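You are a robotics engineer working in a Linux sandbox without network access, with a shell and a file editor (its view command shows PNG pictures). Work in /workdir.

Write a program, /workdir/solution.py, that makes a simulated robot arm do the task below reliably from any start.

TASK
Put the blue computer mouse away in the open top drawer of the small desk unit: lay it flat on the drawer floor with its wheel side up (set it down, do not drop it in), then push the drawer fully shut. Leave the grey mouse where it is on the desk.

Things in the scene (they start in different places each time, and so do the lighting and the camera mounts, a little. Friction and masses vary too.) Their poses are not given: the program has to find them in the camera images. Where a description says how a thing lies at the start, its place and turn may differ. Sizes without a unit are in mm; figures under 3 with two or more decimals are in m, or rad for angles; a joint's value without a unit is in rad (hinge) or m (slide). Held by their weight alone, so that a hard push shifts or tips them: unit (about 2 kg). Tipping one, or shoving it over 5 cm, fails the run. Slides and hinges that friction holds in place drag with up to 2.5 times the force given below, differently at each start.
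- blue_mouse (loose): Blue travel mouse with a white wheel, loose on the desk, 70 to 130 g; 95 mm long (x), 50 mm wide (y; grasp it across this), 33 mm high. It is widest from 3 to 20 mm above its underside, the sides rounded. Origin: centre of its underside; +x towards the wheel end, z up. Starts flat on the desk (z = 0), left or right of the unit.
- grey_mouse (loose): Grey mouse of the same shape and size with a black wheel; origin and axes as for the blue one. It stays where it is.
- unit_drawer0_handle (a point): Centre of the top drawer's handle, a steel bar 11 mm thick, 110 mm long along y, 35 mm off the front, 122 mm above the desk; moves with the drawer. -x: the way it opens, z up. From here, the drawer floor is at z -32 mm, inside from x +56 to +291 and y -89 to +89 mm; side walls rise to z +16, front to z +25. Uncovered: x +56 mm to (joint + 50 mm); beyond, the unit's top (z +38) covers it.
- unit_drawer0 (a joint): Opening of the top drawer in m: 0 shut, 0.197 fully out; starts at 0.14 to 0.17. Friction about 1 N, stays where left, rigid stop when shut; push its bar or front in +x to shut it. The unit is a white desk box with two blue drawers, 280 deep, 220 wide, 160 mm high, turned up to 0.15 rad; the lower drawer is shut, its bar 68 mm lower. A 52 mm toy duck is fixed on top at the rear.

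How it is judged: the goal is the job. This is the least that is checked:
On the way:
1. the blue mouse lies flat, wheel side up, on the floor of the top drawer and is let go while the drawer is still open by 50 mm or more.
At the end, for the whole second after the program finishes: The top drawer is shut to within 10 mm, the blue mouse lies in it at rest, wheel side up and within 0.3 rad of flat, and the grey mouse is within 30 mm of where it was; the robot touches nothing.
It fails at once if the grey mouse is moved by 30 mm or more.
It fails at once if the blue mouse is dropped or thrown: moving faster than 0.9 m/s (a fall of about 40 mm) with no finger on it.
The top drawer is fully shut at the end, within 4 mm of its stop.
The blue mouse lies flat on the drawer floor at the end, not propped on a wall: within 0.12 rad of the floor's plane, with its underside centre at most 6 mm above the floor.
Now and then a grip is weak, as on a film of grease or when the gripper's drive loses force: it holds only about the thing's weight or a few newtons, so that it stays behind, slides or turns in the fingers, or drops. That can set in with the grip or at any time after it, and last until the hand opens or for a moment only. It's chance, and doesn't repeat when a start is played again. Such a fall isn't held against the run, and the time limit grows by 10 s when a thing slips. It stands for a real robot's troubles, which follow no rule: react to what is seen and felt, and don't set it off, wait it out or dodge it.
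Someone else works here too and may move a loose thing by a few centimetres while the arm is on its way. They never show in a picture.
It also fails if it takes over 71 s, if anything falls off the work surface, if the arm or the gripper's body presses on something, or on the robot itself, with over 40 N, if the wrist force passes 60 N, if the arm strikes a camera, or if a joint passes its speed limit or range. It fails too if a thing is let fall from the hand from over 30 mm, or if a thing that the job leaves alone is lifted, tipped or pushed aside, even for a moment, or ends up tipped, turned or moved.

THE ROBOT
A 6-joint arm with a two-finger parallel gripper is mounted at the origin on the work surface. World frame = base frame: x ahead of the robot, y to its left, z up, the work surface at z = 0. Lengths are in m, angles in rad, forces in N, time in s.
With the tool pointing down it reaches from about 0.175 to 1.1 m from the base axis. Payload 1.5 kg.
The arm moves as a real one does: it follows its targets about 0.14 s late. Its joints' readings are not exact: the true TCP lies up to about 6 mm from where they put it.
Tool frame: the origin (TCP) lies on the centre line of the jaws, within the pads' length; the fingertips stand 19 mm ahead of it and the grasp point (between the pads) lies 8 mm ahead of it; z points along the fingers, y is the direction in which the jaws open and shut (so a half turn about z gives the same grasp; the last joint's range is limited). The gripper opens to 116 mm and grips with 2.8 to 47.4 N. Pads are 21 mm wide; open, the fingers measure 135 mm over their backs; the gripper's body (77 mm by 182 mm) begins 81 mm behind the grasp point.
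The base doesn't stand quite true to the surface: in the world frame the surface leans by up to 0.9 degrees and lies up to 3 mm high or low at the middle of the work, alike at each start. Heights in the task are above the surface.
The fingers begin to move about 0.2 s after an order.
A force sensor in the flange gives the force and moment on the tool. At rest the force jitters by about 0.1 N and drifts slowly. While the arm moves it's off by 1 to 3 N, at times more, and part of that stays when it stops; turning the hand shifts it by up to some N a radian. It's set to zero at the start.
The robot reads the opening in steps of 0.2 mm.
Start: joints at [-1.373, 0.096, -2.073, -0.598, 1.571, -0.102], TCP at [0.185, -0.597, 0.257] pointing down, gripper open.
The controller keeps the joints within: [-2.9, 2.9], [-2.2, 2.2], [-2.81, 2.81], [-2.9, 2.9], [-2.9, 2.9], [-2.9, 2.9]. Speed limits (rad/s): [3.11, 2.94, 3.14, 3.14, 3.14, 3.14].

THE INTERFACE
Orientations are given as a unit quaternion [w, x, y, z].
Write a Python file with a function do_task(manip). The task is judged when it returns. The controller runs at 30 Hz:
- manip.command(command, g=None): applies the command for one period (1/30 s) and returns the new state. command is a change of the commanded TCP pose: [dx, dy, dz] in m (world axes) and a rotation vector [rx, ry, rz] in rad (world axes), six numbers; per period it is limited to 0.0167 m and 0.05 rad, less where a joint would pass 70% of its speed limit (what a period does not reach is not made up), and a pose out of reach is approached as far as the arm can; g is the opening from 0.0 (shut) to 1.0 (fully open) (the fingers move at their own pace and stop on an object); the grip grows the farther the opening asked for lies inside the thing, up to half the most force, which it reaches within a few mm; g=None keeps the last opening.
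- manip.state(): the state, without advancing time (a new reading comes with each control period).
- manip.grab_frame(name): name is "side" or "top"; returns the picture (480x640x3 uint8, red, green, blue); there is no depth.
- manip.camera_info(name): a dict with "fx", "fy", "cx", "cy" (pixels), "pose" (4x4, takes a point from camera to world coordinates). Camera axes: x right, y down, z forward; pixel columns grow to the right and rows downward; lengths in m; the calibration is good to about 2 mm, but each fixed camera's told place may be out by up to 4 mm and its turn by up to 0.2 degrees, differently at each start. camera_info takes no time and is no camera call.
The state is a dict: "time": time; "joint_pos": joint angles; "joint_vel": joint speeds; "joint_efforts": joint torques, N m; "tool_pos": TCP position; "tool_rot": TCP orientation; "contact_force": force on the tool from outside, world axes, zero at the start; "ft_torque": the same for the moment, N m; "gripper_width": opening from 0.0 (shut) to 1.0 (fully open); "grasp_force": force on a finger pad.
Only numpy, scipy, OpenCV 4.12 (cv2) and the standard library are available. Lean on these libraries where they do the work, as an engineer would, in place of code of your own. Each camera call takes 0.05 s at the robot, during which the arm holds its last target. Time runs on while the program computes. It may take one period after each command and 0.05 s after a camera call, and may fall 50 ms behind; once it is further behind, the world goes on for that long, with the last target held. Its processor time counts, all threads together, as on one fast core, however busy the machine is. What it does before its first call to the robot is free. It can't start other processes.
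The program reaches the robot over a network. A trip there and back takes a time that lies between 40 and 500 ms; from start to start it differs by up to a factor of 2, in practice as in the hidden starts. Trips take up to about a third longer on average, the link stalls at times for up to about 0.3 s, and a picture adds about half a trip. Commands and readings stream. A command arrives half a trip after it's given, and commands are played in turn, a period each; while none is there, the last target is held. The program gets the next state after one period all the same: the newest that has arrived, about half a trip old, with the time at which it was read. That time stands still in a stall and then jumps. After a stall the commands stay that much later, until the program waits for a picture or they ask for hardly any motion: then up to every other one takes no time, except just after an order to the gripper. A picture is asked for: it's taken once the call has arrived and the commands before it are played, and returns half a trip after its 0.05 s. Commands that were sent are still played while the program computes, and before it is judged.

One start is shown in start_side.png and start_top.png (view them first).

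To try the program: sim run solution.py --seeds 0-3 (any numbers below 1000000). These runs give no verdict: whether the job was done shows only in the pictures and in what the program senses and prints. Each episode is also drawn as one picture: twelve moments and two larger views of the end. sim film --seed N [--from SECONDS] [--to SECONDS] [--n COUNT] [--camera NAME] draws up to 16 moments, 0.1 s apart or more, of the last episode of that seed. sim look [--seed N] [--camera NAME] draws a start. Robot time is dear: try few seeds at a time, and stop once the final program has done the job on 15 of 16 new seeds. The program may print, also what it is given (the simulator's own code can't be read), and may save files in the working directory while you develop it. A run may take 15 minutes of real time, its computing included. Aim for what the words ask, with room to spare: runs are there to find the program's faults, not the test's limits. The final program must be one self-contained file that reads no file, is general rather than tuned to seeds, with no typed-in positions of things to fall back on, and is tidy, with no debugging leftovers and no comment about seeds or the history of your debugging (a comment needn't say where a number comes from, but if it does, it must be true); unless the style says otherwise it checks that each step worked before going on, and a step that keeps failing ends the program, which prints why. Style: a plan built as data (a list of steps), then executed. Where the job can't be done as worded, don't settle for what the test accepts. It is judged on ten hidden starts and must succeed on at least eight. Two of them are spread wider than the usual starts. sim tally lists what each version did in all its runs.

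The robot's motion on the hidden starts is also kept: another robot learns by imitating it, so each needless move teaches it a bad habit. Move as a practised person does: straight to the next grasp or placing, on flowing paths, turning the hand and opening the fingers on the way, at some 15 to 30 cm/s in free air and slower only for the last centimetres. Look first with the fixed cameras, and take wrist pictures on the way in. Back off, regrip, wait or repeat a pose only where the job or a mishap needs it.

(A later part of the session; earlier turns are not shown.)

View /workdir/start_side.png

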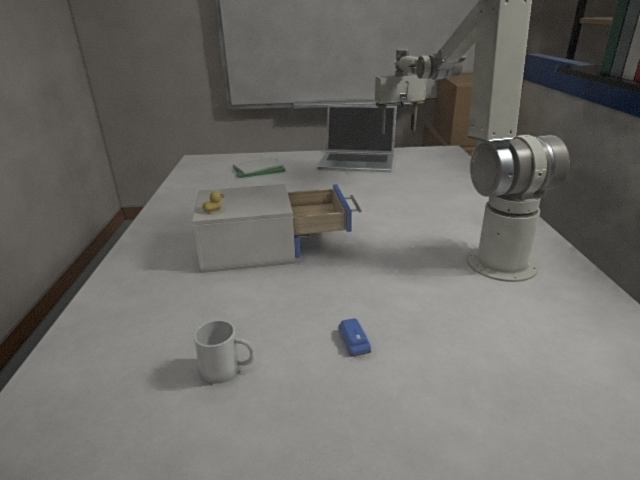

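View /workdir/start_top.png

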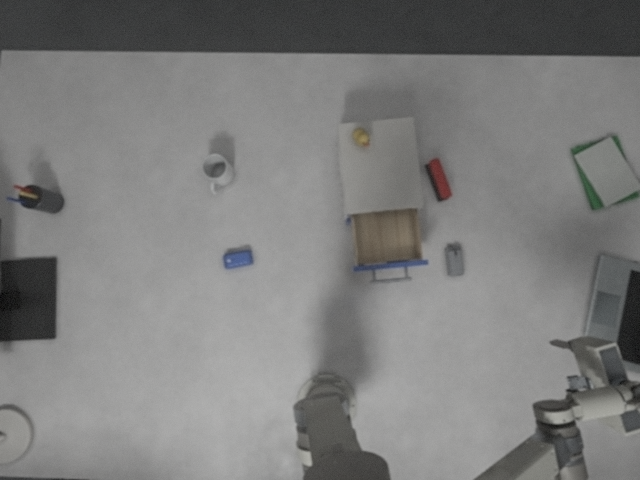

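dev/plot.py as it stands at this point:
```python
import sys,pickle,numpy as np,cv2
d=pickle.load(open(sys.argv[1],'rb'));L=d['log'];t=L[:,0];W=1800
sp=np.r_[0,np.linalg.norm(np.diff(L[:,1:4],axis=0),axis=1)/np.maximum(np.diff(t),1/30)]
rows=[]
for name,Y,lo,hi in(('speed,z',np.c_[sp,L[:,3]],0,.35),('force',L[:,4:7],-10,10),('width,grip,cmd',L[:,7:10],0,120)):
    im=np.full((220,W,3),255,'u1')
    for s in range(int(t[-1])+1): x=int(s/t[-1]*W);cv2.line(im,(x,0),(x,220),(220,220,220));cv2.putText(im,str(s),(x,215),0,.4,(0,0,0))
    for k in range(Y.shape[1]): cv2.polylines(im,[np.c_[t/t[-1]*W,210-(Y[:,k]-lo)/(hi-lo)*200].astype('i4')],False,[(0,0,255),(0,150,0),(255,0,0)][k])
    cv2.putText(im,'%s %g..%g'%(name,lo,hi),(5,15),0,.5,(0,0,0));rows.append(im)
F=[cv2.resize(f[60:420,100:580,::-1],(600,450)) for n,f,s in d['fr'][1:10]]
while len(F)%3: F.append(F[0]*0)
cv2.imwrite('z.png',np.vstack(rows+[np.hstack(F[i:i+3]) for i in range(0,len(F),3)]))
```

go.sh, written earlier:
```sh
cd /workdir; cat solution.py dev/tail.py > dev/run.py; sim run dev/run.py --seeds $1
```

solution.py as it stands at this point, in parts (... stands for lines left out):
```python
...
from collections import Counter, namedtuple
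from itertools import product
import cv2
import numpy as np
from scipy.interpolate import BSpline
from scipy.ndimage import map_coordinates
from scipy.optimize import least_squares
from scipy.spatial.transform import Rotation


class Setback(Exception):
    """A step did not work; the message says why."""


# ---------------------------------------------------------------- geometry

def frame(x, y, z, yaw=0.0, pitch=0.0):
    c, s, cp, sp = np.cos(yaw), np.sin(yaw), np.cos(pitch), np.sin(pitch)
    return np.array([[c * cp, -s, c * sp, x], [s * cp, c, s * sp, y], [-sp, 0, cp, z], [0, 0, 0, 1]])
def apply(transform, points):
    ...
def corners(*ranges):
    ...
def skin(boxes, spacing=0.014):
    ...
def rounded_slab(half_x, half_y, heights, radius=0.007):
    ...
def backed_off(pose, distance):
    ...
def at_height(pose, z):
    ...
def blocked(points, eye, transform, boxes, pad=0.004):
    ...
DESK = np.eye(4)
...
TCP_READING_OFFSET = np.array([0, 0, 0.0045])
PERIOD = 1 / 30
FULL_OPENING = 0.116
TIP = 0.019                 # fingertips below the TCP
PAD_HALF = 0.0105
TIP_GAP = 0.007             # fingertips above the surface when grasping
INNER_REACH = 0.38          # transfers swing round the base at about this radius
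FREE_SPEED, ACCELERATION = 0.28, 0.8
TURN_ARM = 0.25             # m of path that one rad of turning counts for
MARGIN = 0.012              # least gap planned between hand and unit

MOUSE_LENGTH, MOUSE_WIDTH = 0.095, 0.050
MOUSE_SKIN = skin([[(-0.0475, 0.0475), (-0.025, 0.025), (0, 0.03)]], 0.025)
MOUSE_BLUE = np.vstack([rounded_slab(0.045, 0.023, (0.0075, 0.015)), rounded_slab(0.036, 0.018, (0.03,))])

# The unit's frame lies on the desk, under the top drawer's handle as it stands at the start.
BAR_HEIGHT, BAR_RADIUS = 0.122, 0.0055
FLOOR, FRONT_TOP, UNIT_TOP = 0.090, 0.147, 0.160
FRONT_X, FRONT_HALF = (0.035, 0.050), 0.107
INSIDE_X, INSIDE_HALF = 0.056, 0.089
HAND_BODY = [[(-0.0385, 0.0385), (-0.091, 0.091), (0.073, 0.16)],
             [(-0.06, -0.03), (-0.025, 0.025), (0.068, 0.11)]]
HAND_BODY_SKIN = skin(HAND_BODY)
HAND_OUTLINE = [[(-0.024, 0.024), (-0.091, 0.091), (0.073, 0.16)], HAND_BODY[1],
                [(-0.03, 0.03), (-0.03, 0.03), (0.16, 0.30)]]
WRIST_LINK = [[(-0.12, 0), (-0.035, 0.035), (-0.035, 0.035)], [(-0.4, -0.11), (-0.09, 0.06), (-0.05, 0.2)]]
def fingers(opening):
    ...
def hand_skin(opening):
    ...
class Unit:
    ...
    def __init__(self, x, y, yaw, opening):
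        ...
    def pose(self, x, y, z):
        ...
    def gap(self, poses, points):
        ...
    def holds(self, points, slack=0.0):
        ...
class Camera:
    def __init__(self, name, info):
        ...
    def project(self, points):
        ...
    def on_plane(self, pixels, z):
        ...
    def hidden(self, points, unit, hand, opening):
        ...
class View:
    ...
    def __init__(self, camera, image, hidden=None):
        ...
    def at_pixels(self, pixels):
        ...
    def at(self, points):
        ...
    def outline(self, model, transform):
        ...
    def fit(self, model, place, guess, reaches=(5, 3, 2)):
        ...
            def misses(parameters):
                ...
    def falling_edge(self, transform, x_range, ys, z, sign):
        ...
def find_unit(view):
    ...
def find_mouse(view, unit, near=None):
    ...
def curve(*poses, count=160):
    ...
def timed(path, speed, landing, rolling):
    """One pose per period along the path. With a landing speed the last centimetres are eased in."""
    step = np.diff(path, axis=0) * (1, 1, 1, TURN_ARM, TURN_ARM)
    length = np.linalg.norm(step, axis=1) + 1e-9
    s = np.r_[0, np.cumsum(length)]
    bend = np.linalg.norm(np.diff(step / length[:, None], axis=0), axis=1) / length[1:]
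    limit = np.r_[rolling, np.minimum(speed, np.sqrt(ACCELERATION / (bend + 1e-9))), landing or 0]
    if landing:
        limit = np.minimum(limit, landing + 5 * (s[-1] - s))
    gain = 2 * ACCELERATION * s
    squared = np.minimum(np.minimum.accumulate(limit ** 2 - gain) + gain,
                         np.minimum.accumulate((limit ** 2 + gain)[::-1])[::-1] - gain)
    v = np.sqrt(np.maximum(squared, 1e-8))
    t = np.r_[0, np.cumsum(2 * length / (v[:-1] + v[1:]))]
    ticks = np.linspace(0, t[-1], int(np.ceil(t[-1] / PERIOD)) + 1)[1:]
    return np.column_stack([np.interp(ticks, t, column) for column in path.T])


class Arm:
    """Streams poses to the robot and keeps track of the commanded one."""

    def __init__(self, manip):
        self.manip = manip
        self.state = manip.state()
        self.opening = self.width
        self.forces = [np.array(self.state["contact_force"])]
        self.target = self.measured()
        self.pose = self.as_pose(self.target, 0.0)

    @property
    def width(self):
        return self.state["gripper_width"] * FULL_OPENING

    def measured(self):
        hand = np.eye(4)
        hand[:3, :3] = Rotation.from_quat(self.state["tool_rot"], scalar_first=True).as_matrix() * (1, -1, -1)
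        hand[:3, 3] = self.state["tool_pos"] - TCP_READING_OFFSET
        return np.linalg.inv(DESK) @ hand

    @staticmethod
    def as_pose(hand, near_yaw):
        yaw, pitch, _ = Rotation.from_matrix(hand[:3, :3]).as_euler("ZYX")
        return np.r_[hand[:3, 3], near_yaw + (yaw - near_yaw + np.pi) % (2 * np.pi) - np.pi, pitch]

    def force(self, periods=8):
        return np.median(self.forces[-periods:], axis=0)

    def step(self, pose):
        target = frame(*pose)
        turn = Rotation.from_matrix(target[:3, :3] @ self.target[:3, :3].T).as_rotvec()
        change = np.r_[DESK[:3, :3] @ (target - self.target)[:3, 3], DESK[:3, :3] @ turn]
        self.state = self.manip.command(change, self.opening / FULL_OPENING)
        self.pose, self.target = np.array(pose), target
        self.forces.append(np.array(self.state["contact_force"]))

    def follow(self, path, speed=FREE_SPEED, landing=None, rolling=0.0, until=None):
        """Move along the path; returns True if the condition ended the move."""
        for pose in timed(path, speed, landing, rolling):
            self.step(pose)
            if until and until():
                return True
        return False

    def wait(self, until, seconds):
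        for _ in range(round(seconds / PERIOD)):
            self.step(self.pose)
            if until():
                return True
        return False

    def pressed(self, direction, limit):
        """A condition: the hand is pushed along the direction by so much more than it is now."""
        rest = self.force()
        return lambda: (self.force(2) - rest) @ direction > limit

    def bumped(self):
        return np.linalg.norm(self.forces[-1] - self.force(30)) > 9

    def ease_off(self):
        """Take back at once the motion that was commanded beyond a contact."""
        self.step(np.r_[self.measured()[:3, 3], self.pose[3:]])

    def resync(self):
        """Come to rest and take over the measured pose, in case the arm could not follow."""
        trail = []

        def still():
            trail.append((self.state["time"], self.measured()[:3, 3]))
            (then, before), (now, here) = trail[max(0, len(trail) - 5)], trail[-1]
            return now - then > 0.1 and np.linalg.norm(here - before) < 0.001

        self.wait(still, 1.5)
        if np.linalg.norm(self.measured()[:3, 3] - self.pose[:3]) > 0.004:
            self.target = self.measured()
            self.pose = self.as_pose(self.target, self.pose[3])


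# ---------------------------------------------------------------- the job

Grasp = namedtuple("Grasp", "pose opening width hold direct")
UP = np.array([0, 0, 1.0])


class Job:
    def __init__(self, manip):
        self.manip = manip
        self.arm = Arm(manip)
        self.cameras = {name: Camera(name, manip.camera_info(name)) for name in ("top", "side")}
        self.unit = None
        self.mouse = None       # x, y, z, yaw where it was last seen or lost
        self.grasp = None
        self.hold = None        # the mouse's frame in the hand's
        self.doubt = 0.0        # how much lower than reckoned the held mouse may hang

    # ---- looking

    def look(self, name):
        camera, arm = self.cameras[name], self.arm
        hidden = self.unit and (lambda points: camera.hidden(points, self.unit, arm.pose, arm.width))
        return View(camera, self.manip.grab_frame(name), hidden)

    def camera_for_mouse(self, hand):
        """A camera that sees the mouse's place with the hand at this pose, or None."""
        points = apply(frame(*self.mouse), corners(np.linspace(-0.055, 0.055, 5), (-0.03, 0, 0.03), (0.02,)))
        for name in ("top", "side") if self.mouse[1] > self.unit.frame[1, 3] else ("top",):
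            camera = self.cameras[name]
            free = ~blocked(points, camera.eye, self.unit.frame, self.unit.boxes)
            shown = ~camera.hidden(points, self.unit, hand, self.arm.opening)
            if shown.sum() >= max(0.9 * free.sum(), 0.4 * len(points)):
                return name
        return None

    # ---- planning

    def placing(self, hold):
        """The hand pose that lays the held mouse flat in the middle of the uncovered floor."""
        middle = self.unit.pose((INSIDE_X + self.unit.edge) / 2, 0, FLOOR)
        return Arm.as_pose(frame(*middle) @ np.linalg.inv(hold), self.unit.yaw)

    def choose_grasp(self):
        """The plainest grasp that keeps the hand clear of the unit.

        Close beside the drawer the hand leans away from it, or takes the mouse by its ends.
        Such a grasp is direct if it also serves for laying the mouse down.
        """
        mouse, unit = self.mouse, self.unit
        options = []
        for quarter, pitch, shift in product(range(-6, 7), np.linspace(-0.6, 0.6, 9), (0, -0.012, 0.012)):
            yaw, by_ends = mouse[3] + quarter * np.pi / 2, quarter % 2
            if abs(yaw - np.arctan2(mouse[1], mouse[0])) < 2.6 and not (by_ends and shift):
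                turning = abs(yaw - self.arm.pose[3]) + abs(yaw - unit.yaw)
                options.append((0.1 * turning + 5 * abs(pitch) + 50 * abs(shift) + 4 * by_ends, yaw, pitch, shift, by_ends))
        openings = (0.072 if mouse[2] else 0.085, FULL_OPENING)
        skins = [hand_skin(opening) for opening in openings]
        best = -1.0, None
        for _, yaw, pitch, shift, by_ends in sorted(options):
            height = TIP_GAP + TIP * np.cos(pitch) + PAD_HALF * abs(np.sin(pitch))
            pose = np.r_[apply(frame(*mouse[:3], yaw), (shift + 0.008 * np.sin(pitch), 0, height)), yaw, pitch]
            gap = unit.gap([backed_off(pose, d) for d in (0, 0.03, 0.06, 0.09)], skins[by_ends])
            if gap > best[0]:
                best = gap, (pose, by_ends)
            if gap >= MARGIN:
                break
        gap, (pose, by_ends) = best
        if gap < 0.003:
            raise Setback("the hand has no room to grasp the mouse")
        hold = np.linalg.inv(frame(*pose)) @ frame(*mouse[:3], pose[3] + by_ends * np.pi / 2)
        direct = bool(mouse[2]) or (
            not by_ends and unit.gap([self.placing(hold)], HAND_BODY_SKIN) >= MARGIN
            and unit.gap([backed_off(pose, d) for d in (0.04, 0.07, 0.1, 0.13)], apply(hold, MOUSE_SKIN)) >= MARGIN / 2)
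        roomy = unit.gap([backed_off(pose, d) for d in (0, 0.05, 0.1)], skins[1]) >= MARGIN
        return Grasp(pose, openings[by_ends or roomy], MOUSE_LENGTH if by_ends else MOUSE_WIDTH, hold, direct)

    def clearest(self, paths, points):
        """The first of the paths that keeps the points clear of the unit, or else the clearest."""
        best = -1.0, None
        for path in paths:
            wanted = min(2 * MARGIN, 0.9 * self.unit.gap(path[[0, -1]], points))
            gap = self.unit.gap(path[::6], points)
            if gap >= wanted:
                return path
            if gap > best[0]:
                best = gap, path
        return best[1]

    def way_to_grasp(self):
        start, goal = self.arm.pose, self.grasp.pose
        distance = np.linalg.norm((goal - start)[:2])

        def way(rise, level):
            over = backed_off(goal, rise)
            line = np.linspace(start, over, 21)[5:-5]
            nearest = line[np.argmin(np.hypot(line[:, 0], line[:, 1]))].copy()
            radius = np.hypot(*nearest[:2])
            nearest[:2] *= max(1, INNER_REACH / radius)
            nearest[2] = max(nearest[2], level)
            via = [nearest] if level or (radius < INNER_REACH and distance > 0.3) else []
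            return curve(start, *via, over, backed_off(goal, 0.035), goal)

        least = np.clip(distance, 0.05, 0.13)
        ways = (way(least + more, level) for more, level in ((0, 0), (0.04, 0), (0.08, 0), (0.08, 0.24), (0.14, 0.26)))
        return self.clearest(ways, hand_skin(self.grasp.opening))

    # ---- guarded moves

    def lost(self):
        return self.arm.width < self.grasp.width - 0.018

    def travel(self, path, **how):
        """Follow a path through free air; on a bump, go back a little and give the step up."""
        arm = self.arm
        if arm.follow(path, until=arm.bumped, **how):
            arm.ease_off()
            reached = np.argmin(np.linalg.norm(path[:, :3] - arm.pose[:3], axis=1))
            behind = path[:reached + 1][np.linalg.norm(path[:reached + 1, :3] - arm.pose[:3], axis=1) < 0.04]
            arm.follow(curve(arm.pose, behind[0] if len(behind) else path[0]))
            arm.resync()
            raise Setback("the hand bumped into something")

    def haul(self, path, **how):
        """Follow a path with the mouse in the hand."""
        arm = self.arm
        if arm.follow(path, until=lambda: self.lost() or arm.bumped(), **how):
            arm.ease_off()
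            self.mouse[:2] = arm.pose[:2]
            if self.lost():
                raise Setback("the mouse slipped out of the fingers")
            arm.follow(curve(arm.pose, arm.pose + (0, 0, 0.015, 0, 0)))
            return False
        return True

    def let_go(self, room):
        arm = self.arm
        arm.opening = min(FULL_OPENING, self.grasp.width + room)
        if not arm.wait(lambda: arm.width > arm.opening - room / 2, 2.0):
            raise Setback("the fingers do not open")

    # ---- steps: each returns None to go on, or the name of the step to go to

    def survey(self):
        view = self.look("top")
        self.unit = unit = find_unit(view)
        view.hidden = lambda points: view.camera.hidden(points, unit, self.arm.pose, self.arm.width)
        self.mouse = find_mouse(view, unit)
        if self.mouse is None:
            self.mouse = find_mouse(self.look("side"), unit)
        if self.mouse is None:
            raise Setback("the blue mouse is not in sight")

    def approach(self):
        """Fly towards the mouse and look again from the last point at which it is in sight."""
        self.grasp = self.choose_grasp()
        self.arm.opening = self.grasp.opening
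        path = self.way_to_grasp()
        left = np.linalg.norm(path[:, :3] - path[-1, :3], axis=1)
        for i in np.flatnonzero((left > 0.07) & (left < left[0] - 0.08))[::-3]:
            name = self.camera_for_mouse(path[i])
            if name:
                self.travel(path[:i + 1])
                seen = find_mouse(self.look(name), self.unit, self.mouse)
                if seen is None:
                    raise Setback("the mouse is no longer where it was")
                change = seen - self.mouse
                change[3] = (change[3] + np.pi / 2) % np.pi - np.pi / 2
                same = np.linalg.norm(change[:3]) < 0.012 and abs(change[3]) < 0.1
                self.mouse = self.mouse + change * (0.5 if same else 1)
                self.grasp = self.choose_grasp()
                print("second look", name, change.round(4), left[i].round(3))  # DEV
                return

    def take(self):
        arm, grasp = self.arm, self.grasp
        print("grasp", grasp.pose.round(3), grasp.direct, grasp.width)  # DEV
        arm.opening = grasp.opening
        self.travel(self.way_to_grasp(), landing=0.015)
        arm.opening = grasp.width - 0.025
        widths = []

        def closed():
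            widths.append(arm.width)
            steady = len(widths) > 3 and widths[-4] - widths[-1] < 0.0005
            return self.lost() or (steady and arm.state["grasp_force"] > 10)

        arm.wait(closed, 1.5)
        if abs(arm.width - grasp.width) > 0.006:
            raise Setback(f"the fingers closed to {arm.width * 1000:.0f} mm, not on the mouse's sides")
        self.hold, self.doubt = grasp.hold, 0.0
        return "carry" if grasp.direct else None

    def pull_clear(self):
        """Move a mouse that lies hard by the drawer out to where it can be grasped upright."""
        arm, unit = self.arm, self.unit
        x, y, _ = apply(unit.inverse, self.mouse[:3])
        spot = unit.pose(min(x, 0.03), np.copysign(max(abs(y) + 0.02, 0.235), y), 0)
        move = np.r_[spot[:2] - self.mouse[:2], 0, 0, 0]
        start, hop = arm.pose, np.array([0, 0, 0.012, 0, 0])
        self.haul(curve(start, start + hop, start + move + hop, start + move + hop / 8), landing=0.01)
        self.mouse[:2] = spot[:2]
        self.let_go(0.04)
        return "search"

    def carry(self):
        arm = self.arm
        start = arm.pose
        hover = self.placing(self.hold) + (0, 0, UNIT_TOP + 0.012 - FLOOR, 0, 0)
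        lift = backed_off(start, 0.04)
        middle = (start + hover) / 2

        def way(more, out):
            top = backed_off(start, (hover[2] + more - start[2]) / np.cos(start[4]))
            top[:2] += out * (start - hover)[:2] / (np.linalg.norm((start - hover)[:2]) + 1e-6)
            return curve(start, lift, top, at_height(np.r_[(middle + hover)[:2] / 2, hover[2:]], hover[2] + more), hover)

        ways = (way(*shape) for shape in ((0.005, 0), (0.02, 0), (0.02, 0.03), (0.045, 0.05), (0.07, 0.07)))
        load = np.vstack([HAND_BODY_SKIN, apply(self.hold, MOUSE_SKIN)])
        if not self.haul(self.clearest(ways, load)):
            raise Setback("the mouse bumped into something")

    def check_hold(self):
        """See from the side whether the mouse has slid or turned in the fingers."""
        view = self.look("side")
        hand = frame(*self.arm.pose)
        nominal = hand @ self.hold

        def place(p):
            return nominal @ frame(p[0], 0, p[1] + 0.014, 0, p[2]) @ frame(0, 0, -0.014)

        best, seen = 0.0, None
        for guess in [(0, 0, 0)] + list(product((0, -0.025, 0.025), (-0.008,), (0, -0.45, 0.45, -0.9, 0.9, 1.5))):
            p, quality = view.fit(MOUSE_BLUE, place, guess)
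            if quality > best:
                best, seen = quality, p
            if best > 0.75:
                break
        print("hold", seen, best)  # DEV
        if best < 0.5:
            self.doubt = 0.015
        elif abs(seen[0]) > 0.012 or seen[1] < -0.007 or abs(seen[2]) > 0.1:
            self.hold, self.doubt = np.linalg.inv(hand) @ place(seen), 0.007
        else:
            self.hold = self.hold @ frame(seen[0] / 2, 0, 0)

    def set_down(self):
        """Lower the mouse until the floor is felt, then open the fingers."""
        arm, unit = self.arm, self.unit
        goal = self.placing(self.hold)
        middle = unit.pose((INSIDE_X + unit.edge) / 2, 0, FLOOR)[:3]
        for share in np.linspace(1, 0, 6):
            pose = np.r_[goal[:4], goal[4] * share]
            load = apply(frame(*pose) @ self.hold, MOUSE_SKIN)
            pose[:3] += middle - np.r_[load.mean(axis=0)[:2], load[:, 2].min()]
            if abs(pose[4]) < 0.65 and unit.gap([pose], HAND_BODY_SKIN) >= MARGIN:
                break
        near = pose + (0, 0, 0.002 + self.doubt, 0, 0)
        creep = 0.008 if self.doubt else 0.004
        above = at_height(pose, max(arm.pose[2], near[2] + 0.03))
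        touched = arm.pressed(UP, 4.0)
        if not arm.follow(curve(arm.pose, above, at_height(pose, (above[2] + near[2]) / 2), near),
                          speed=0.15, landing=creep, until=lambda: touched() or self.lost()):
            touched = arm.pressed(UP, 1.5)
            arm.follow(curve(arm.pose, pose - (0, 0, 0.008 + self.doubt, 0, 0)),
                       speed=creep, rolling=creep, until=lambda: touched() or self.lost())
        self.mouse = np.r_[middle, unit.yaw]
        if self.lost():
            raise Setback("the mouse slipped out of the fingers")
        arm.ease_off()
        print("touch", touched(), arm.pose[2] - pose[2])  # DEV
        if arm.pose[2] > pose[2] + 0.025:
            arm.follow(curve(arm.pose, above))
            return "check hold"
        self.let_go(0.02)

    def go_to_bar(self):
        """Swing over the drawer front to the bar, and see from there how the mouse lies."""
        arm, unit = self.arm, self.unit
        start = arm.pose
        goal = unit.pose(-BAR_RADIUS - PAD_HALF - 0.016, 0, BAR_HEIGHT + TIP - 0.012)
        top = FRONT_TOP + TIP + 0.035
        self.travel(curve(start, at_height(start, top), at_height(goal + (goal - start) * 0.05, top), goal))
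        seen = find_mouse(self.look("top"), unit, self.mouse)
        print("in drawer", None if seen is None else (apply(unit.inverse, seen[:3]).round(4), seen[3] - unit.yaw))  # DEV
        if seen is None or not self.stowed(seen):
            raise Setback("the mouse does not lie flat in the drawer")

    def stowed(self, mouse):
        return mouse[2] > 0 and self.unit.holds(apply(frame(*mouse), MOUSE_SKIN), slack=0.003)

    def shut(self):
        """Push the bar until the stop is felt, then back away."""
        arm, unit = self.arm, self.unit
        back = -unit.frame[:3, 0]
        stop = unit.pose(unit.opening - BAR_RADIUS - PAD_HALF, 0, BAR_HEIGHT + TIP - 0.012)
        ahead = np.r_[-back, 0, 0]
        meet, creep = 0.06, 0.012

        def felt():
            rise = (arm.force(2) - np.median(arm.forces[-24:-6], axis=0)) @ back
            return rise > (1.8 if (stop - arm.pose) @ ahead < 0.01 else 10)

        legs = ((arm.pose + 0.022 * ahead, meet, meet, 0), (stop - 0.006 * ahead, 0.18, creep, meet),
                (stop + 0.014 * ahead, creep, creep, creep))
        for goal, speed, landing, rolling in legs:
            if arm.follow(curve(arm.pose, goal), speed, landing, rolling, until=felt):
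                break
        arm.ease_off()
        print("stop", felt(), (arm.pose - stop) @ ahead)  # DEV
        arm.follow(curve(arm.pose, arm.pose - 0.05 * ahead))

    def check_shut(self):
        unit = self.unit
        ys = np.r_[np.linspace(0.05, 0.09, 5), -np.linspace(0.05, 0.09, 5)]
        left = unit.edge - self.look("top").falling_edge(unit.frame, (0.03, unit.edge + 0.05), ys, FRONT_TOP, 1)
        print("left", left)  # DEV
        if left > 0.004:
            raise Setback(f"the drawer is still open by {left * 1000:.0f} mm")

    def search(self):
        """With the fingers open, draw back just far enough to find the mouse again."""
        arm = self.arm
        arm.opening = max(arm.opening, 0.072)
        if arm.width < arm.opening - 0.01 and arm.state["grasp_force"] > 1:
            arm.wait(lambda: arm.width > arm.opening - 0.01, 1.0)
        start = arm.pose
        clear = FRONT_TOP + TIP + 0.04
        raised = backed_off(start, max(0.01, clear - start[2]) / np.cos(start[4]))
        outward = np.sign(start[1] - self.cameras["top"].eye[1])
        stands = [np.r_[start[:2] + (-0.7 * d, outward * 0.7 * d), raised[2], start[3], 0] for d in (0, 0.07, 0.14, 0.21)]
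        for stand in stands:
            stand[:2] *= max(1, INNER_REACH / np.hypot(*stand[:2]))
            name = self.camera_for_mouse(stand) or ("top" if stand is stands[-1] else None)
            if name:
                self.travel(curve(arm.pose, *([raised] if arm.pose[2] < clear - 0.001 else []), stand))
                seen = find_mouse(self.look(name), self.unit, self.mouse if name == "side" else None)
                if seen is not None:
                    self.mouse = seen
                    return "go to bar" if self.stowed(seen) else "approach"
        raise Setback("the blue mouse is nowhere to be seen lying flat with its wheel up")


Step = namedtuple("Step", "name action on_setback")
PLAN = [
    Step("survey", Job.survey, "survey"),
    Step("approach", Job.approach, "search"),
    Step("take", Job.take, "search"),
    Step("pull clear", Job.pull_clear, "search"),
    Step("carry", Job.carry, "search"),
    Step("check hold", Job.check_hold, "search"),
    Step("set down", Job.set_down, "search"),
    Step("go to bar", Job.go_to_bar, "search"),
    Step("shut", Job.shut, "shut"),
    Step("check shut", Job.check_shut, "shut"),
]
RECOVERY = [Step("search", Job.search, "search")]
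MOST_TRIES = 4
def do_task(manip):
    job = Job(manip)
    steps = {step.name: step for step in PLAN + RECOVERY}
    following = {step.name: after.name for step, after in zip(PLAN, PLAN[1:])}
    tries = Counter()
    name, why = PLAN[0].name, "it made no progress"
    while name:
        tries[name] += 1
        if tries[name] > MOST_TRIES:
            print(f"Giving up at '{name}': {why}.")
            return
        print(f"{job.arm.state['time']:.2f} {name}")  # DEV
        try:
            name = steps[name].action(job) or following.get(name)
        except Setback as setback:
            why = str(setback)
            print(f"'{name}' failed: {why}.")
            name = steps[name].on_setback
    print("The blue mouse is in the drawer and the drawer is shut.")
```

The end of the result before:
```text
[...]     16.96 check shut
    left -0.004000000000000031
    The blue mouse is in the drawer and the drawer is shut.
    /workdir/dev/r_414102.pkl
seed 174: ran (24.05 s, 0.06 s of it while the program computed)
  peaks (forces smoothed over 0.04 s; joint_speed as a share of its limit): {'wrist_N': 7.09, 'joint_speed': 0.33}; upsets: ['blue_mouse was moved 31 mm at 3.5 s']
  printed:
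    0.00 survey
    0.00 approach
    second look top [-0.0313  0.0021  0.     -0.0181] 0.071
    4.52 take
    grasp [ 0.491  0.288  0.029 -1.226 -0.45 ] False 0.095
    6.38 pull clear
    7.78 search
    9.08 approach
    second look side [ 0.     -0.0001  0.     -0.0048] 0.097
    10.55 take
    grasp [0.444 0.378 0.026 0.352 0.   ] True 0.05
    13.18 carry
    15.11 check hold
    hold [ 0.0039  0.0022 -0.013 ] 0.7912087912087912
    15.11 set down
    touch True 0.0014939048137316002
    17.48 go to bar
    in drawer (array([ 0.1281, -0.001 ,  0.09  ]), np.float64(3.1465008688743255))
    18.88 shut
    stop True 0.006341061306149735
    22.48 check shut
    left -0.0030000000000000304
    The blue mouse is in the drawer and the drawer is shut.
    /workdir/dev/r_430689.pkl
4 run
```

```bash
cd /workdir/dev; cat > t5.py <<'E'
import sys;sys.path.insert(0,'/workdir')
from solution import *
import pickle
np.set_printoptions(precision=4,suppress=True,linewidth=200)
for f,t,m in(('410543',2.2,(.4976,-.285)),('414102',3.4,(.635,.248)),('430689',3.5,(.503,.268))):
    L=pickle.load(open('r_%s.pkl'%f,'rb'))['log']
    for dt in(-.05,.05):
        p=np.array([np.interp(t+dt,L[:,0],L[:,k]) for k in(1,2,3)]);print(f,p,np.hypot(*(p[:2]-m)),np.linalg.norm(p-(*m,0)))
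for f in('404519','406150','414102','415876'):
    d=pickle.load(open('r_%s.pkl'%f,'rb'));L=d['log']
    n,im,s=[x for x in d['fr'] if x[0]=='side'][-1]
    i=np.searchsorted(L[:,0],s['time']-1e-3);print(f,s['time'],s['tool_pos']);print(L[i-2:i+6,:4])
E
python3 t5.py; python3 plot.py r_430689.pkl
```

View /workdir/dev/z.png

```text
410543 [ 0.4043 -0.3779  0.1885] 0.13166781469931882 0.22994345836752528
410543 [ 0.409  -0.3727  0.1851] 0.12465218299011561 0.22315880903598126
414102 [0.5092 0.0693 0.2222] 0.21855410506965578 0.31168817063939985
414102 [0.5216 0.0938 0.2193] 0.19142404426027845 0.29109450875736703
430689 [0.4263 0.151  0.1925] 0.13991183840711188 0.23797362804833205
430689 [0.4334 0.1773 0.1899] 0.11433581658989762 0.2216558457993314
404519 6.9333 [ 0.6235 -0.0105  0.2079]
[[ 6.7083  0.6034 -0.0289  0.2083]
 [ 6.7417  0.6076 -0.0244  0.208 ]
 [ 6.9667  0.6243 -0.0099  0.208 ]
 [ 7.      0.6247 -0.0096  0.208 ]
 [ 7.0333  0.6249 -0.0095  0.208 ]
 [ 7.0667  0.625  -0.0095  0.2081]
 [ 7.1     0.6251 -0.0096  0.2082]
 [ 7.125   0.6252 -0.0096  0.2082]]
406150 8.6833 [0.5718 0.1056 0.2075]
[[8.4833 0.562  0.124  0.2139]
 [8.5167 0.5644 0.1193 0.2125]
 [8.7667 0.5729 0.1043 0.2066]
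 [8.8    0.5732 0.1042 0.2064]
 [8.8333 0.5733 0.1043 0.2064]
 [8.8667 0.5734 0.1043 0.2063]
 [8.9    0.5736 0.1044 0.2063]
 [8.9333 0.574  0.1044 0.2061]]
414102 9.35 [0.6331 0.0802 0.209 ]
[[9.0833 0.6351 0.1117 0.2115]
 [9.1167 0.6348 0.1056 0.2111]
 [9.3917 0.6326 0.0792 0.2085]
 [9.4167 0.6323 0.0789 0.2082]
 [9.4583 0.6318 0.0786 0.2077]
 [9.4917 0.6314 0.0786 0.2073]
 [9.525  0.6312 0.0786 0.2071]
 [9.5583 0.631  0.0786 0.2069]]
415876 9.0167 [0.5859 0.0097 0.2104]
[[8.775  0.5846 0.0402 0.2106]
 [8.8083 0.585  0.0334 0.2106]
 [9.05   0.5855 0.0085 0.2099]
 [9.0833 0.5851 0.0078 0.2095]
 [9.1167 0.5848 0.0074 0.2091]
 [9.15   0.5845 0.0071 0.2088]
 [9.1833 0.5843 0.0069 0.2086]
 [9.2167 0.5842 0.0068 0.2085]]
```

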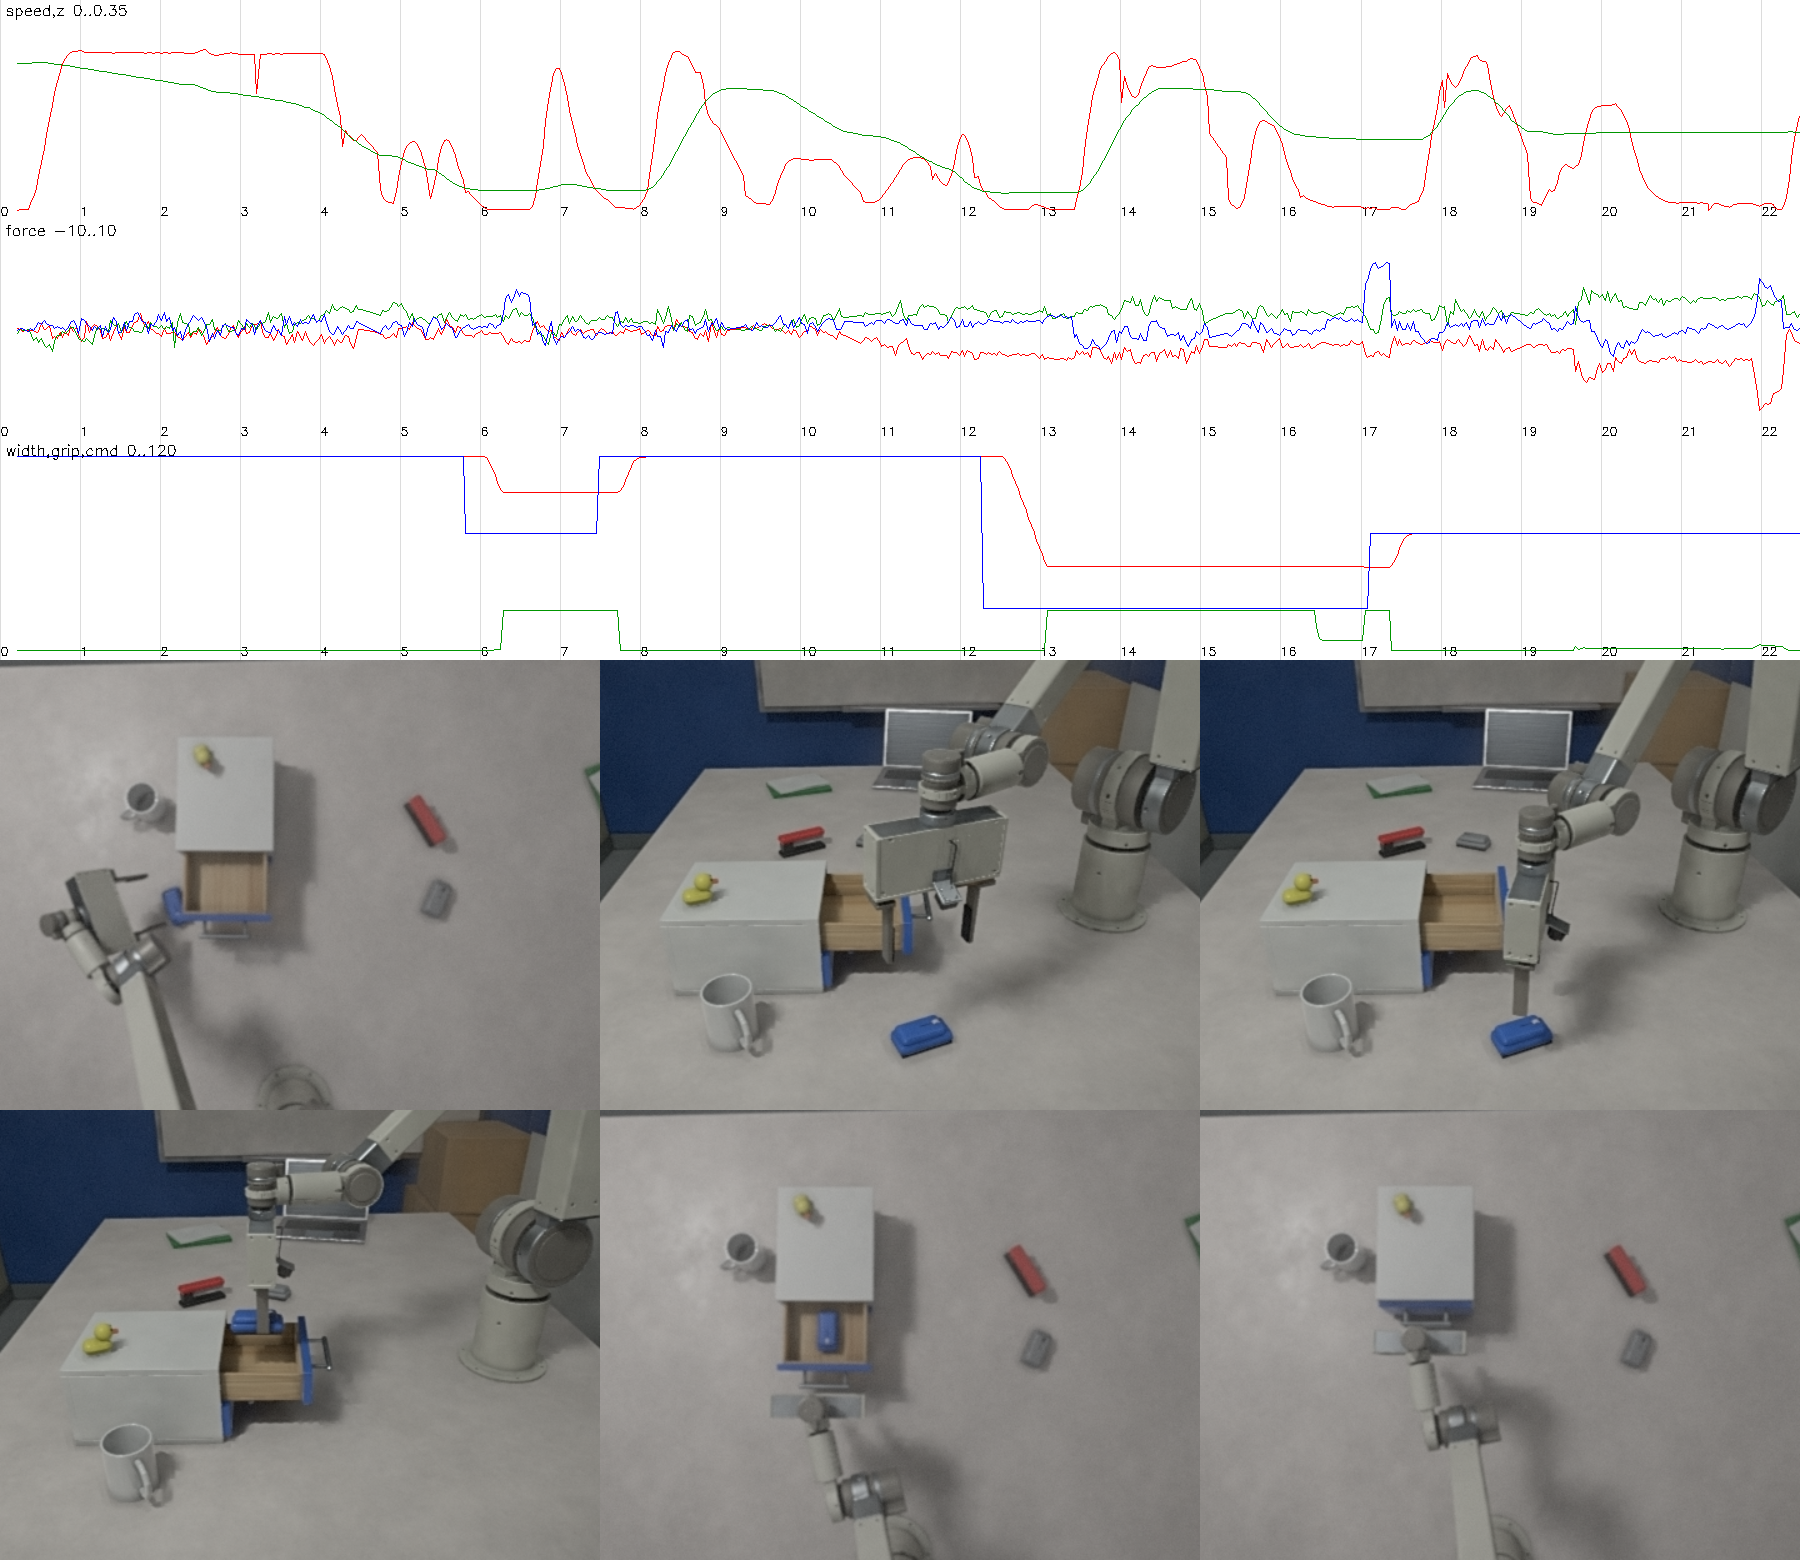

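```bash
cd /workdir; python3 - <<'E'
s=open('solution.py').read()
def rep(a,b):
    global s
    assert s.count(a)==1,a
    s=s.replace(a,b)
def between(a,b,new):
    global s
    i=s.index(a);j=s.index(b,i);s=s[:i]+new+s[j:]
rep("return curve(start, *via, over, backed_off(goal, 0.035), goal)","return curve(start, *via, over, goal)")
rep("least = np.clip(distance, 0.05, 0.13)","least = np.clip(0.04 + 0.3 * distance, 0.05, 0.09)")
rep("((0, 0), (0.04, 0), (0.08, 0), (0.08, 0.24), (0.14, 0.26))","shapes")
rep("        ways = (way(least","        shapes = (0, 0), (0.04, 0), (0.08, 0), (0.08, 0.24), (0.14, 0.26), (0.22, 0.28)\n        ways = (way(least")
rep("and not (by_ends and shift):","and not (by_ends and (shift or mouse[2])):")
rep('''        self.step(np.r_[self.measured()[:3, 3], self.pose[3:]])
''','''        here = np.r_[self.measured()[:3, 3], self.pose[3:]]
        for pose in np.linspace(self.pose, here, 2 + int(np.linalg.norm(here - self.pose) / 0.012))[1:]:
            self.step(pose)
''')
rep('''            arm.resync()
            raise Setback("the hand bumped''','''            raise Setback("the hand bumped''')
between("    def haul(","    def let_go",'''    def haul(self, path, **how):
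        """Follow a path with the mouse in the hand, watching that it stays there."""
        self.travel(path, stop=self.lost, **how)
        self.mouse[:2] = self.arm.pose[:2]
        if self.lost():
            raise Setback("the mouse slipped out of the fingers")

''')
rep("def travel(self, path, **how):","def travel(self, path, stop=lambda: False, **how):")
rep("if arm.follow(path, until=arm.bumped, **how):","if arm.follow(path, until=lambda: arm.bumped() or stop(), **how) and arm.bumped():")
between("    def take(self)","    def pull_clear",'''    def descend(self):
        self.grasp = self.choose_grasp()
        print("grasp", self.grasp.pose.round(3), self.grasp.direct, self.grasp.width)  # DEV
        self.arm.opening = self.grasp.opening
        self.travel(self.way_to_grasp(), landing=0.015)

    def grip(self):
        arm, grasp = self.arm, self.grasp
        arm.opening = grasp.width - 0.025
        widths = []

        def closed():
            widths.append(arm.width)
            steady = len(widths) > 3 and widths[-4] - widths[-1] < 0.0005
            return self.lost() or (steady and arm.state["grasp_force"] > 0.5 and arm.width < grasp.width + 0.006)

        arm.wait(closed, 2.0)
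        if abs(arm.width - grasp.width) > 0.006:
            raise Setback(f"the fingers closed to {arm.width * 1000:.0f} mm, not on the mouse's sides")
        if arm.state["grasp_force"] < FIRM_GRIP:
            self.let_go(0.02)
            raise Setback("the grip is weak", resume="grip")
        self.hold, self.doubt = grasp.hold, 0.0
        return "carry" if grasp.direct else None

''')
rep("                self.grasp = self.choose_grasp()\n                print","                print")
rep('''    """A step did not work; the message says why."""
''','''    """A step did not work. The message says why; resume overrides the plan's step to go on from."""

    def __init__(self, why, resume=None):
        super().__init__(why)
        self.resume = resume
''')
rep("name = steps[name].on_setback","name = setback.resume or steps[name].on_setback")
rep('''    Step("take", Job.take, "search"),
''','''    Step("descend", Job.descend, "search"),
    Step("grip", Job.grip, "search"),
''')
rep("MARGIN = 0.012 ","FIRM_GRIP = 10.0            # N\nMARGIN = 0.012 ")
rep("        self.mouse[:2] = spot[:2]\n","        self.mouse[:2] = spot[:2]\n")
rep('''        if not self.haul(self.clearest(ways, load)):
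            raise Setback("the mouse bumped into something")
''','''        self.haul(self.clearest(ways, load), landing=0.05)
''')
rep('''            raise Setback("the hand bumped into something")''','''            raise Setback("the hand bumped into something", resume="carry" if self.holding() else None)''')
rep('''    def travel(''','''    def holding(self):
        return self.arm.opening < self.grasp.width and not self.lost()

    def travel(''')
rep("        hand = frame(*self.arm.pose)\n","        self.arm.state = self.manip.state()\n        hand = self.arm.measured()\n")
between('        print("hold"','    def set_down','''        front = view.falling_edge(self.unit.frame, (0.03, 0.07), (FRONT_HALF - 0.004,), 0.11, 1) - FRONT_X[1]
        print("hold", seen, best, front)  # DEV
        if best < 0.5:
            self.doubt = max(self.doubt, 0.015)
            return
        if seen[1] < -0.008 or abs(seen[2]) > 0.1:
            self.hold, self.doubt = np.linalg.inv(hand) @ place(seen), max(self.doubt, 0.007)
        else:
            self.hold = self.hold @ frame(seen[0], 0, 0)
        if abs(front) < 0.015:
            self.hold = frame(-front, 0, 0) @ self.hold

''')
rep('''        """See from the side whether the mouse has slid or turned in the fingers."""''','''        """See from the side whether the mouse has slid or turned in the fingers.

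        Measuring it against the drawer front in the same picture cancels the camera's own error.
        """''')
rep('''        if arm.pose[2] > pose[2] + 0.025:
            arm.follow(curve(arm.pose, above))
            return "check hold"
''','''        early = arm.pose[2] - pose[2]
        if early > 0.006 + self.doubt:
            self.doubt = min(early, 0.015)
            arm.follow(curve(arm.pose, above), landing=0.05)
            raise Setback("the mouse touched something above the floor", resume="check hold")
''')
rep("        top = FRONT_TOP + TIP + 0.035\n","        top = FRONT_TOP + TIP + 0.035\n        arm.opening = MOUSE_WIDTH + 0.02\n")
rep("slack=0.003","slack=0.005")
rep("if left > 0.004:","if left > 0.002:")
rep("stop - 0.006 * ahead","stop - 0.005 * ahead")
between("    def search(","\n\nStep =",'''    def search(self):
        """With the fingers open, draw back just far enough to find the mouse again."""
        arm = self.arm
        arm.opening = max(arm.opening, 0.072)
        arm.wait(lambda: arm.state["grasp_force"] < 0.5, 1.0)
        arm.resync()
        origin, points = arm.pose, hand_skin(arm.opening)
        away = np.array([-0.7, 0.7 * np.sign(origin[1] - self.cameras["top"].eye[1])])

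        def way(spot, z):
            rise = max(0, z - arm.pose[2])
            raised = backed_off(arm.pose, rise / np.cos(arm.pose[4]))
            return curve(arm.pose, raised, np.r_[spot, raised[2], arm.pose[3], 0])

        for distance in (0, 0.07, 0.14, 0.21):
            spot = origin[:2] + distance * away
            spot *= max(1, INNER_REACH / np.hypot(*spot))
            path = self.clearest((way(spot, z) for z in (0.14, 0.21, 0.28)), points)
            name = self.camera_for_mouse(path[-1]) or ("top" if distance > 0.2 else None)
            if name:
                self.travel(path, landing=0.05)
                seen = find_mouse(self.look(name), self.unit, self.mouse if name == "side" else None)
                print("search", distance, name, seen)  # DEV
                if seen is not None:
                    self.mouse = seen
                    return "go to bar" if self.stowed(seen) else "descend"
        raise Setback("the blue mouse is nowhere to be seen lying flat with its wheel up")
''')
open('solution.py','w').write(s)
E
OMP_NUM_THREADS=1 python3 dev/t4.py | cut -c1-150; sh dev/go.sh 20-27 2>&1 | grep -vE "drawn|^    [0-9.]+ (survey|approach|descend|grip|set down|check|go to|shut)"
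```

```text
0 o0.164 [0.0576 0.3787] [-0.6018  0.    ] 0.05 True ('side', np.float64(0.082)) gap 0.054 rmin 0.39 [0.1  0.01 0.07 0.01] [-0.0068  0.      0.      0
1 o0.149 [-0.0737 -0.2598] [-2.1142  0.    ] 0.05 True ('top', np.float64(0.122)) gap 0.127 rmin 0.57 [0.08 0.01 0.01 0.01] 
2 o0.158 [ 0.0767 -0.3017] [0.3979 0.    ] 0.05 True ('top', np.float64(0.136)) gap 0.098 rmin 0.55 [0.08 0.01 0.01 0.01] 
3 o0.142 [-0.0741  0.4257] [-0.2119  0.    ] 0.05 True ('side', np.float64(0.07)) gap 0.052 rmin 0.35 [0.1  0.01 0.01 0.  ] [-0.0022 -0.0015  0.      
4 o0.158 [-0.029   0.4174] [-0.2192  0.    ] 0.05 True ('side', np.float64(0.079)) gap 0.045 rmin 0.36 [0.09 0.01 0.03 0.01] [0.0013 0.0024 0.     0.0
5 o0.142 [0.0332 0.4416] [-0.5905  0.    ] 0.05 True ('side', np.float64(0.091)) gap 0.034 rmin 0.39 [0.1  0.01 0.02 0.01] [ 0.0009 -0.002   0.      0
6 o0.169 [-0.0068 -0.4378] [-0.8286  0.    ] 0.05 True ('top', np.float64(0.137)) gap 0.240 rmin 0.55 [0.1  0.01 0.02 0.01] 
7 o0.150 [-0.0055 -0.3153] [-1.6925  0.    ] 0.05 True ('top', np.float64(0.113)) gap 0.150 rmin 0.53 [0.09 0.01 0.01 0.01] 
8 o0.166 [-0.0096  0.4075] [-0.8563  0.    ] 0.05 True ('side', np.float64(0.072)) gap 0.051 rmin 0.37 [0.08 0.01 0.01 0.  ] [-0.0036 -0.004   0.     
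9 o0.163 [-0.0011 -0.3441] [-1.1827  0.    ] 0.05 True ('top', np.float64(0.128)) gap 0.175 rmin 0.58 [0.08 0.01 0.01 0.01] 
10 o0.155 [-0.0845  0.4485] [-1.068  0.   ] 0.05 True ('side', np.float64(0.073)) gap 0.028 rmin 0.36 [0.09 0.01 0.01 0.  ] [-0.0018  0.0042  0.      
11 o0.144 [-0.0544  0.2822] [0.0186 0.    ] 0.05 True ('side', np.float64(0.09)) gap 0.039 rmin 0.37 [0.09 0.01 0.01 0.01] [ 0.0084 -0.0036  0.      0
12 o0.152 [ 0.1184 -0.3779] [-0.6606  0.    ] 0.05 True ('top', np.float64(0.14)) gap 0.182 rmin 0.60 [0.09 0.01 0.01 0.01] 
13 o0.143 [0.0619 0.391 ] [-1.6452  0.    ] 0.05 True ('side', np.float64(0.071)) gap 0.043 rmin 0.38 [0.07 0.01 0.03 0.  ] [-0.0042 -0.0018  0.      
14 o0.158 [ 0.1042 -0.4414] [0.0996 0.    ] 0.05 True ('top', np.float64(0.145)) gap 0.244 rmin 0.62 [0.07 0.01 0.01 0.01] 
15 o0.158 [0.0056 0.1758] [-1.4445  0.    ] 0.05 True ('side', np.float64(0.074)) gap 0.033 rmin 0.37 [0.07 0.01 0.05 0.  ] [-0.002  -0.0023  0.      
16 o0.158 [ 0.127  -0.2787] [0.4264 0.    ] 0.05 True ('top', np.float64(0.145)) gap 0.083 rmin 0.61 [0.07 0.01 0.01 0.01] 
17 o0.146 [-0.0492 -0.4316] [-0.6324  0.    ] 0.05 True ('top', np.float64(0.122)) gap 0.237 rmin 0.58 [0.07 0.01 0.01 0.01] 
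18 o0.168 [-0.0145 -0.378 ] [0.6242 0.    ] 0.05 True ('top', np.float64(0.12)) gap 0.197 rmin 0.54 [0.07 0.01 0.01 0.01] 
19 o0.148 [ 0.1449 -0.3417] [-0.9582  0.    ] 0.05 True ('top', np.float64(0.134)) gap 0.142 rmin 0.52 [0.08 0.01 0.01 0.01] 
146 o0.169 [-0.0283 -0.1801] [-1.043  0.15 ] 0.05 True ('top', np.float64(0.09)) gap 0.012 rmin 0.48 [0.06 0.03 0.01 0.  ] 
157 o0.150 [0.1141 0.1763] [-1.2769 -0.15  ] 0.05 True ('side', np.float64(0.073)) gap 0.022 rmin 0.42 [0.06 0.02 0.05 0.  ] 
174 o0.143 [0.1037 0.1364] [-1.1751 -0.6   ] 0.095 False ('top', np.float64(0.073)) gap 0.014 rmin 0.37 [0.06 0.06 0.03 0.  ] 
seed 20: ran (16.98 s, 0.05 s of it while the program computed)
  peaks (forces smoothed over 0.04 s; joint_speed as a share of its limit): {'wrist_N': 4.77, 'joint_speed': 0.3}; upsets: ['blue_mouse was moved 26 mm at 1.5 s']
  printed:
    second look top [-0.0206  0.0171  0.     -0.0133] 0.119
    grasp [ 0.41  -0.214  0.026 -2.195  0.   ] True 0.05
    4.33 carry
    hold [-0.009   0.0023 -0.0075] 0.9436619718309859 0.004500000000000018
    touch True 0.000149814576241164
    in drawer (array([ 0.1357, -0.0028,  0.09  ]), np.float64(0.008770787828084223))
    stop True 0.005902327720739479
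    left -0.004000000000000031
    The blue mouse is in the drawer and the drawer is shut.
    /workdir/dev/r_432151.pkl
seed 21: ran (18.95 s, 0.07 s of it while the program computed)
  peaks (forces smoothed over 0.04 s; joint_speed as a share of its limit): {'wrist_N': 6.51, 'joint_speed': 0.37}
  printed:
    second look side [-0.0084 -0.0008  0.      0.0204] 0.071
    grasp [ 0.556  0.318  0.026 -1.257  0.   ] True 0.05
    6.25 carry
    hold [-0.0016 -0.0085 -0.0119] 0.8142857142857143 -0.005499999999999991
    touch True -0.007705795152386383
    in drawer (array([0.1364, 0.0056, 0.09  ]), np.float64(3.139023411288688))
    stop True 0.0007256980996832936
    left -0.00250000000000003
    The blue mouse is in the drawer and the drawer is shut.
    /workdir/dev/r_431715.pkl
seed 22: ran (16.36 s)
  peaks (forces smoothed over 0.04 s; joint_speed as a share of its limit): {'wrist_N': 4.75, 'joint_speed': 0.26}
  printed:
    second look top [ 0.0003 -0.0003  0.      0.0092] 0.13
    grasp [ 0.574 -0.323  0.026 -1.908  0.   ] True 0.05
    4.22 carry
    hold [-0.003   0.0008 -0.0105] 0.8939393939393939 0.0015000000000000152
    touch True 0.0007400399046903622
    in drawer (array([ 0.1326, -0.0003,  0.09  ]), np.float64(3.155845440091842))
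    stop True 0.004343118479743039
    left -0.0005000000000000282
    The blue mouse is in the drawer and the drawer is shut.
    /workdir/dev/r_405645.pkl
seed 23: ran (15.85 s, 0.05 s of it while the program computed)
  peaks (forces smoothed over 0.04 s; joint_speed as a share of its limit): {'wrist_N': 8.66, 'joint_speed': 0.21}; upsets: ['blue_mouse was moved 27 mm at 1.5 s']
  printed:
    second look top [ 0.0217  0.0169  0.     -0.0129] 0.129
    grasp [ 0.533 -0.264  0.026 -0.494  0.   ] True 0.05
    4.37 carry
    hold [-0.0006  0.0003 -0.0091] 0.921875 0.0020000000000000157
    touch True 0.0006955051656933886
    in drawer (array([ 0.1371, -0.0033,  0.09  ]), np.float64(3.142682167849281))
    stop True 0.004050003523015608
    left -0.0020000000000000295
    The blue mouse is in the drawer and the drawer is shut.
    /workdir/dev/r_422873.pkl
seed 24: ran (24.15 s)
  peaks (forces smoothed over 0.04 s; joint_speed as a share of its limit): {'wrist_N': 4.92, 'joint_speed': 0.34}; upsets: ['blue_mouse was moved 35 mm at 3.4 s']
  printed:
    second look side [-0.0274 -0.0269  0.     -0.0085] 0.074
    grasp [ 0.517  0.243  0.027 -1.596 -0.15 ] False 0.095
    5.89 pull clear
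    7.27 search
    search 0 side [0.4908 0.3281 0.     3.1194]
    grasp [ 0.491  0.328  0.026 -0.022  0.   ] True 0.05
    11.57 carry
    hold [-0.0019 -0.0085  0.073 ] 0.92 0.005500000000000019
    touch True -0.0024543277041087774
    in drawer (array([0.1357, 0.0067, 0.09  ]), np.float64(-0.0024230828520528528))
    stop False 0.008711166317773187
    left -0.006000000000000033
    The blue mouse is in the drawer and the drawer is shut.
    /workdir/dev/r_422776.pkl
seed 25: ran (18.69 s)
  peaks (forces smoothed over 0.04 s; joint_speed as a share of its limit): {'wrist_N': 5.84, 'joint_speed': 0.39}
  printed:
    second look side [ 0.0017  0.0034  0.     -0.0073] 0.071
    grasp [ 0.48   0.266  0.026 -2.053  0.   ] True 0.05
    5.96 carry
    hold [-0.0105 -0.0054 -0.0016] 0.7534246575342466 0.0030000000000000165
    touch True 0.0005869124063083847
    in drawer (array([0.126 , 0.0013, 0.09  ]), np.float64(3.123098607356056))
    stop True 0.006911077743731746
    left -0.004000000000000031
    The blue mouse is in the drawer and the drawer is shut.
    /workdir/dev/r_407978.pkl
seed 26: ran (16.15 s)
  peaks (forces smoothed over 0.04 s; joint_speed as a share of its limit): {'wrist_N': 7.95, 'joint_speed': 0.28}
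  printed:
    second look top [0.0002 0.0002 0.     0.0166] 0.109
    grasp [ 0.387 -0.307  0.026 -1.468  0.   ] True 0.05
    3.80 carry
    hold [-0.0014 -0.0028  0.0229] 0.765625 0.008500000000000021
    touch True 0.00027834300450835237
    in drawer (array([0.1422, 0.0013, 0.09  ]), np.float64(0.0012767948688086894))
    stop True 0.008843960634599964
    left -0.0020000000000000295
    The blue mouse is in the drawer and the drawer is shut.
    /workdir/dev/r_438198.pkl
seed 27: ran (23.49 s, 0.06 s of it while the program computed)
  peaks (forces smoothed over 0.04 s; joint_speed as a share of its limit): {'wrist_N': 6.33, 'joint_speed': 0.37}; upsets: ['blue_mouse was moved 32 mm at 1.8 s']
  printed:
    second look top [-0.0263  0.019   0.     -0.0067] 0.118
    grasp [ 0.596 -0.214  0.026  1.546  0.   ] False 0.095
    6.72 pull clear
    8.19 search
    search 0.07 top [ 0.4989 -0.2753  0.     -0.0228]
    grasp [ 0.499 -0.275  0.026 -0.023  0.   ] True 0.05
    12.61 carry
    hold [-0.0087 -0.001  -0.0164] 0.921875 -0.00449999999999999
    touch True 0.0005767172063813053
    in drawer (array([ 0.1406, -0.0012,  0.09  ]), np.float64(0.0070280833279878566))
    stop True 0.00011932684093437787
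    left -0.00250000000000003
    The blue mouse is in the drawer and the drawer is shut.
    /workdir/dev/r_409958.pkl
8 run
```

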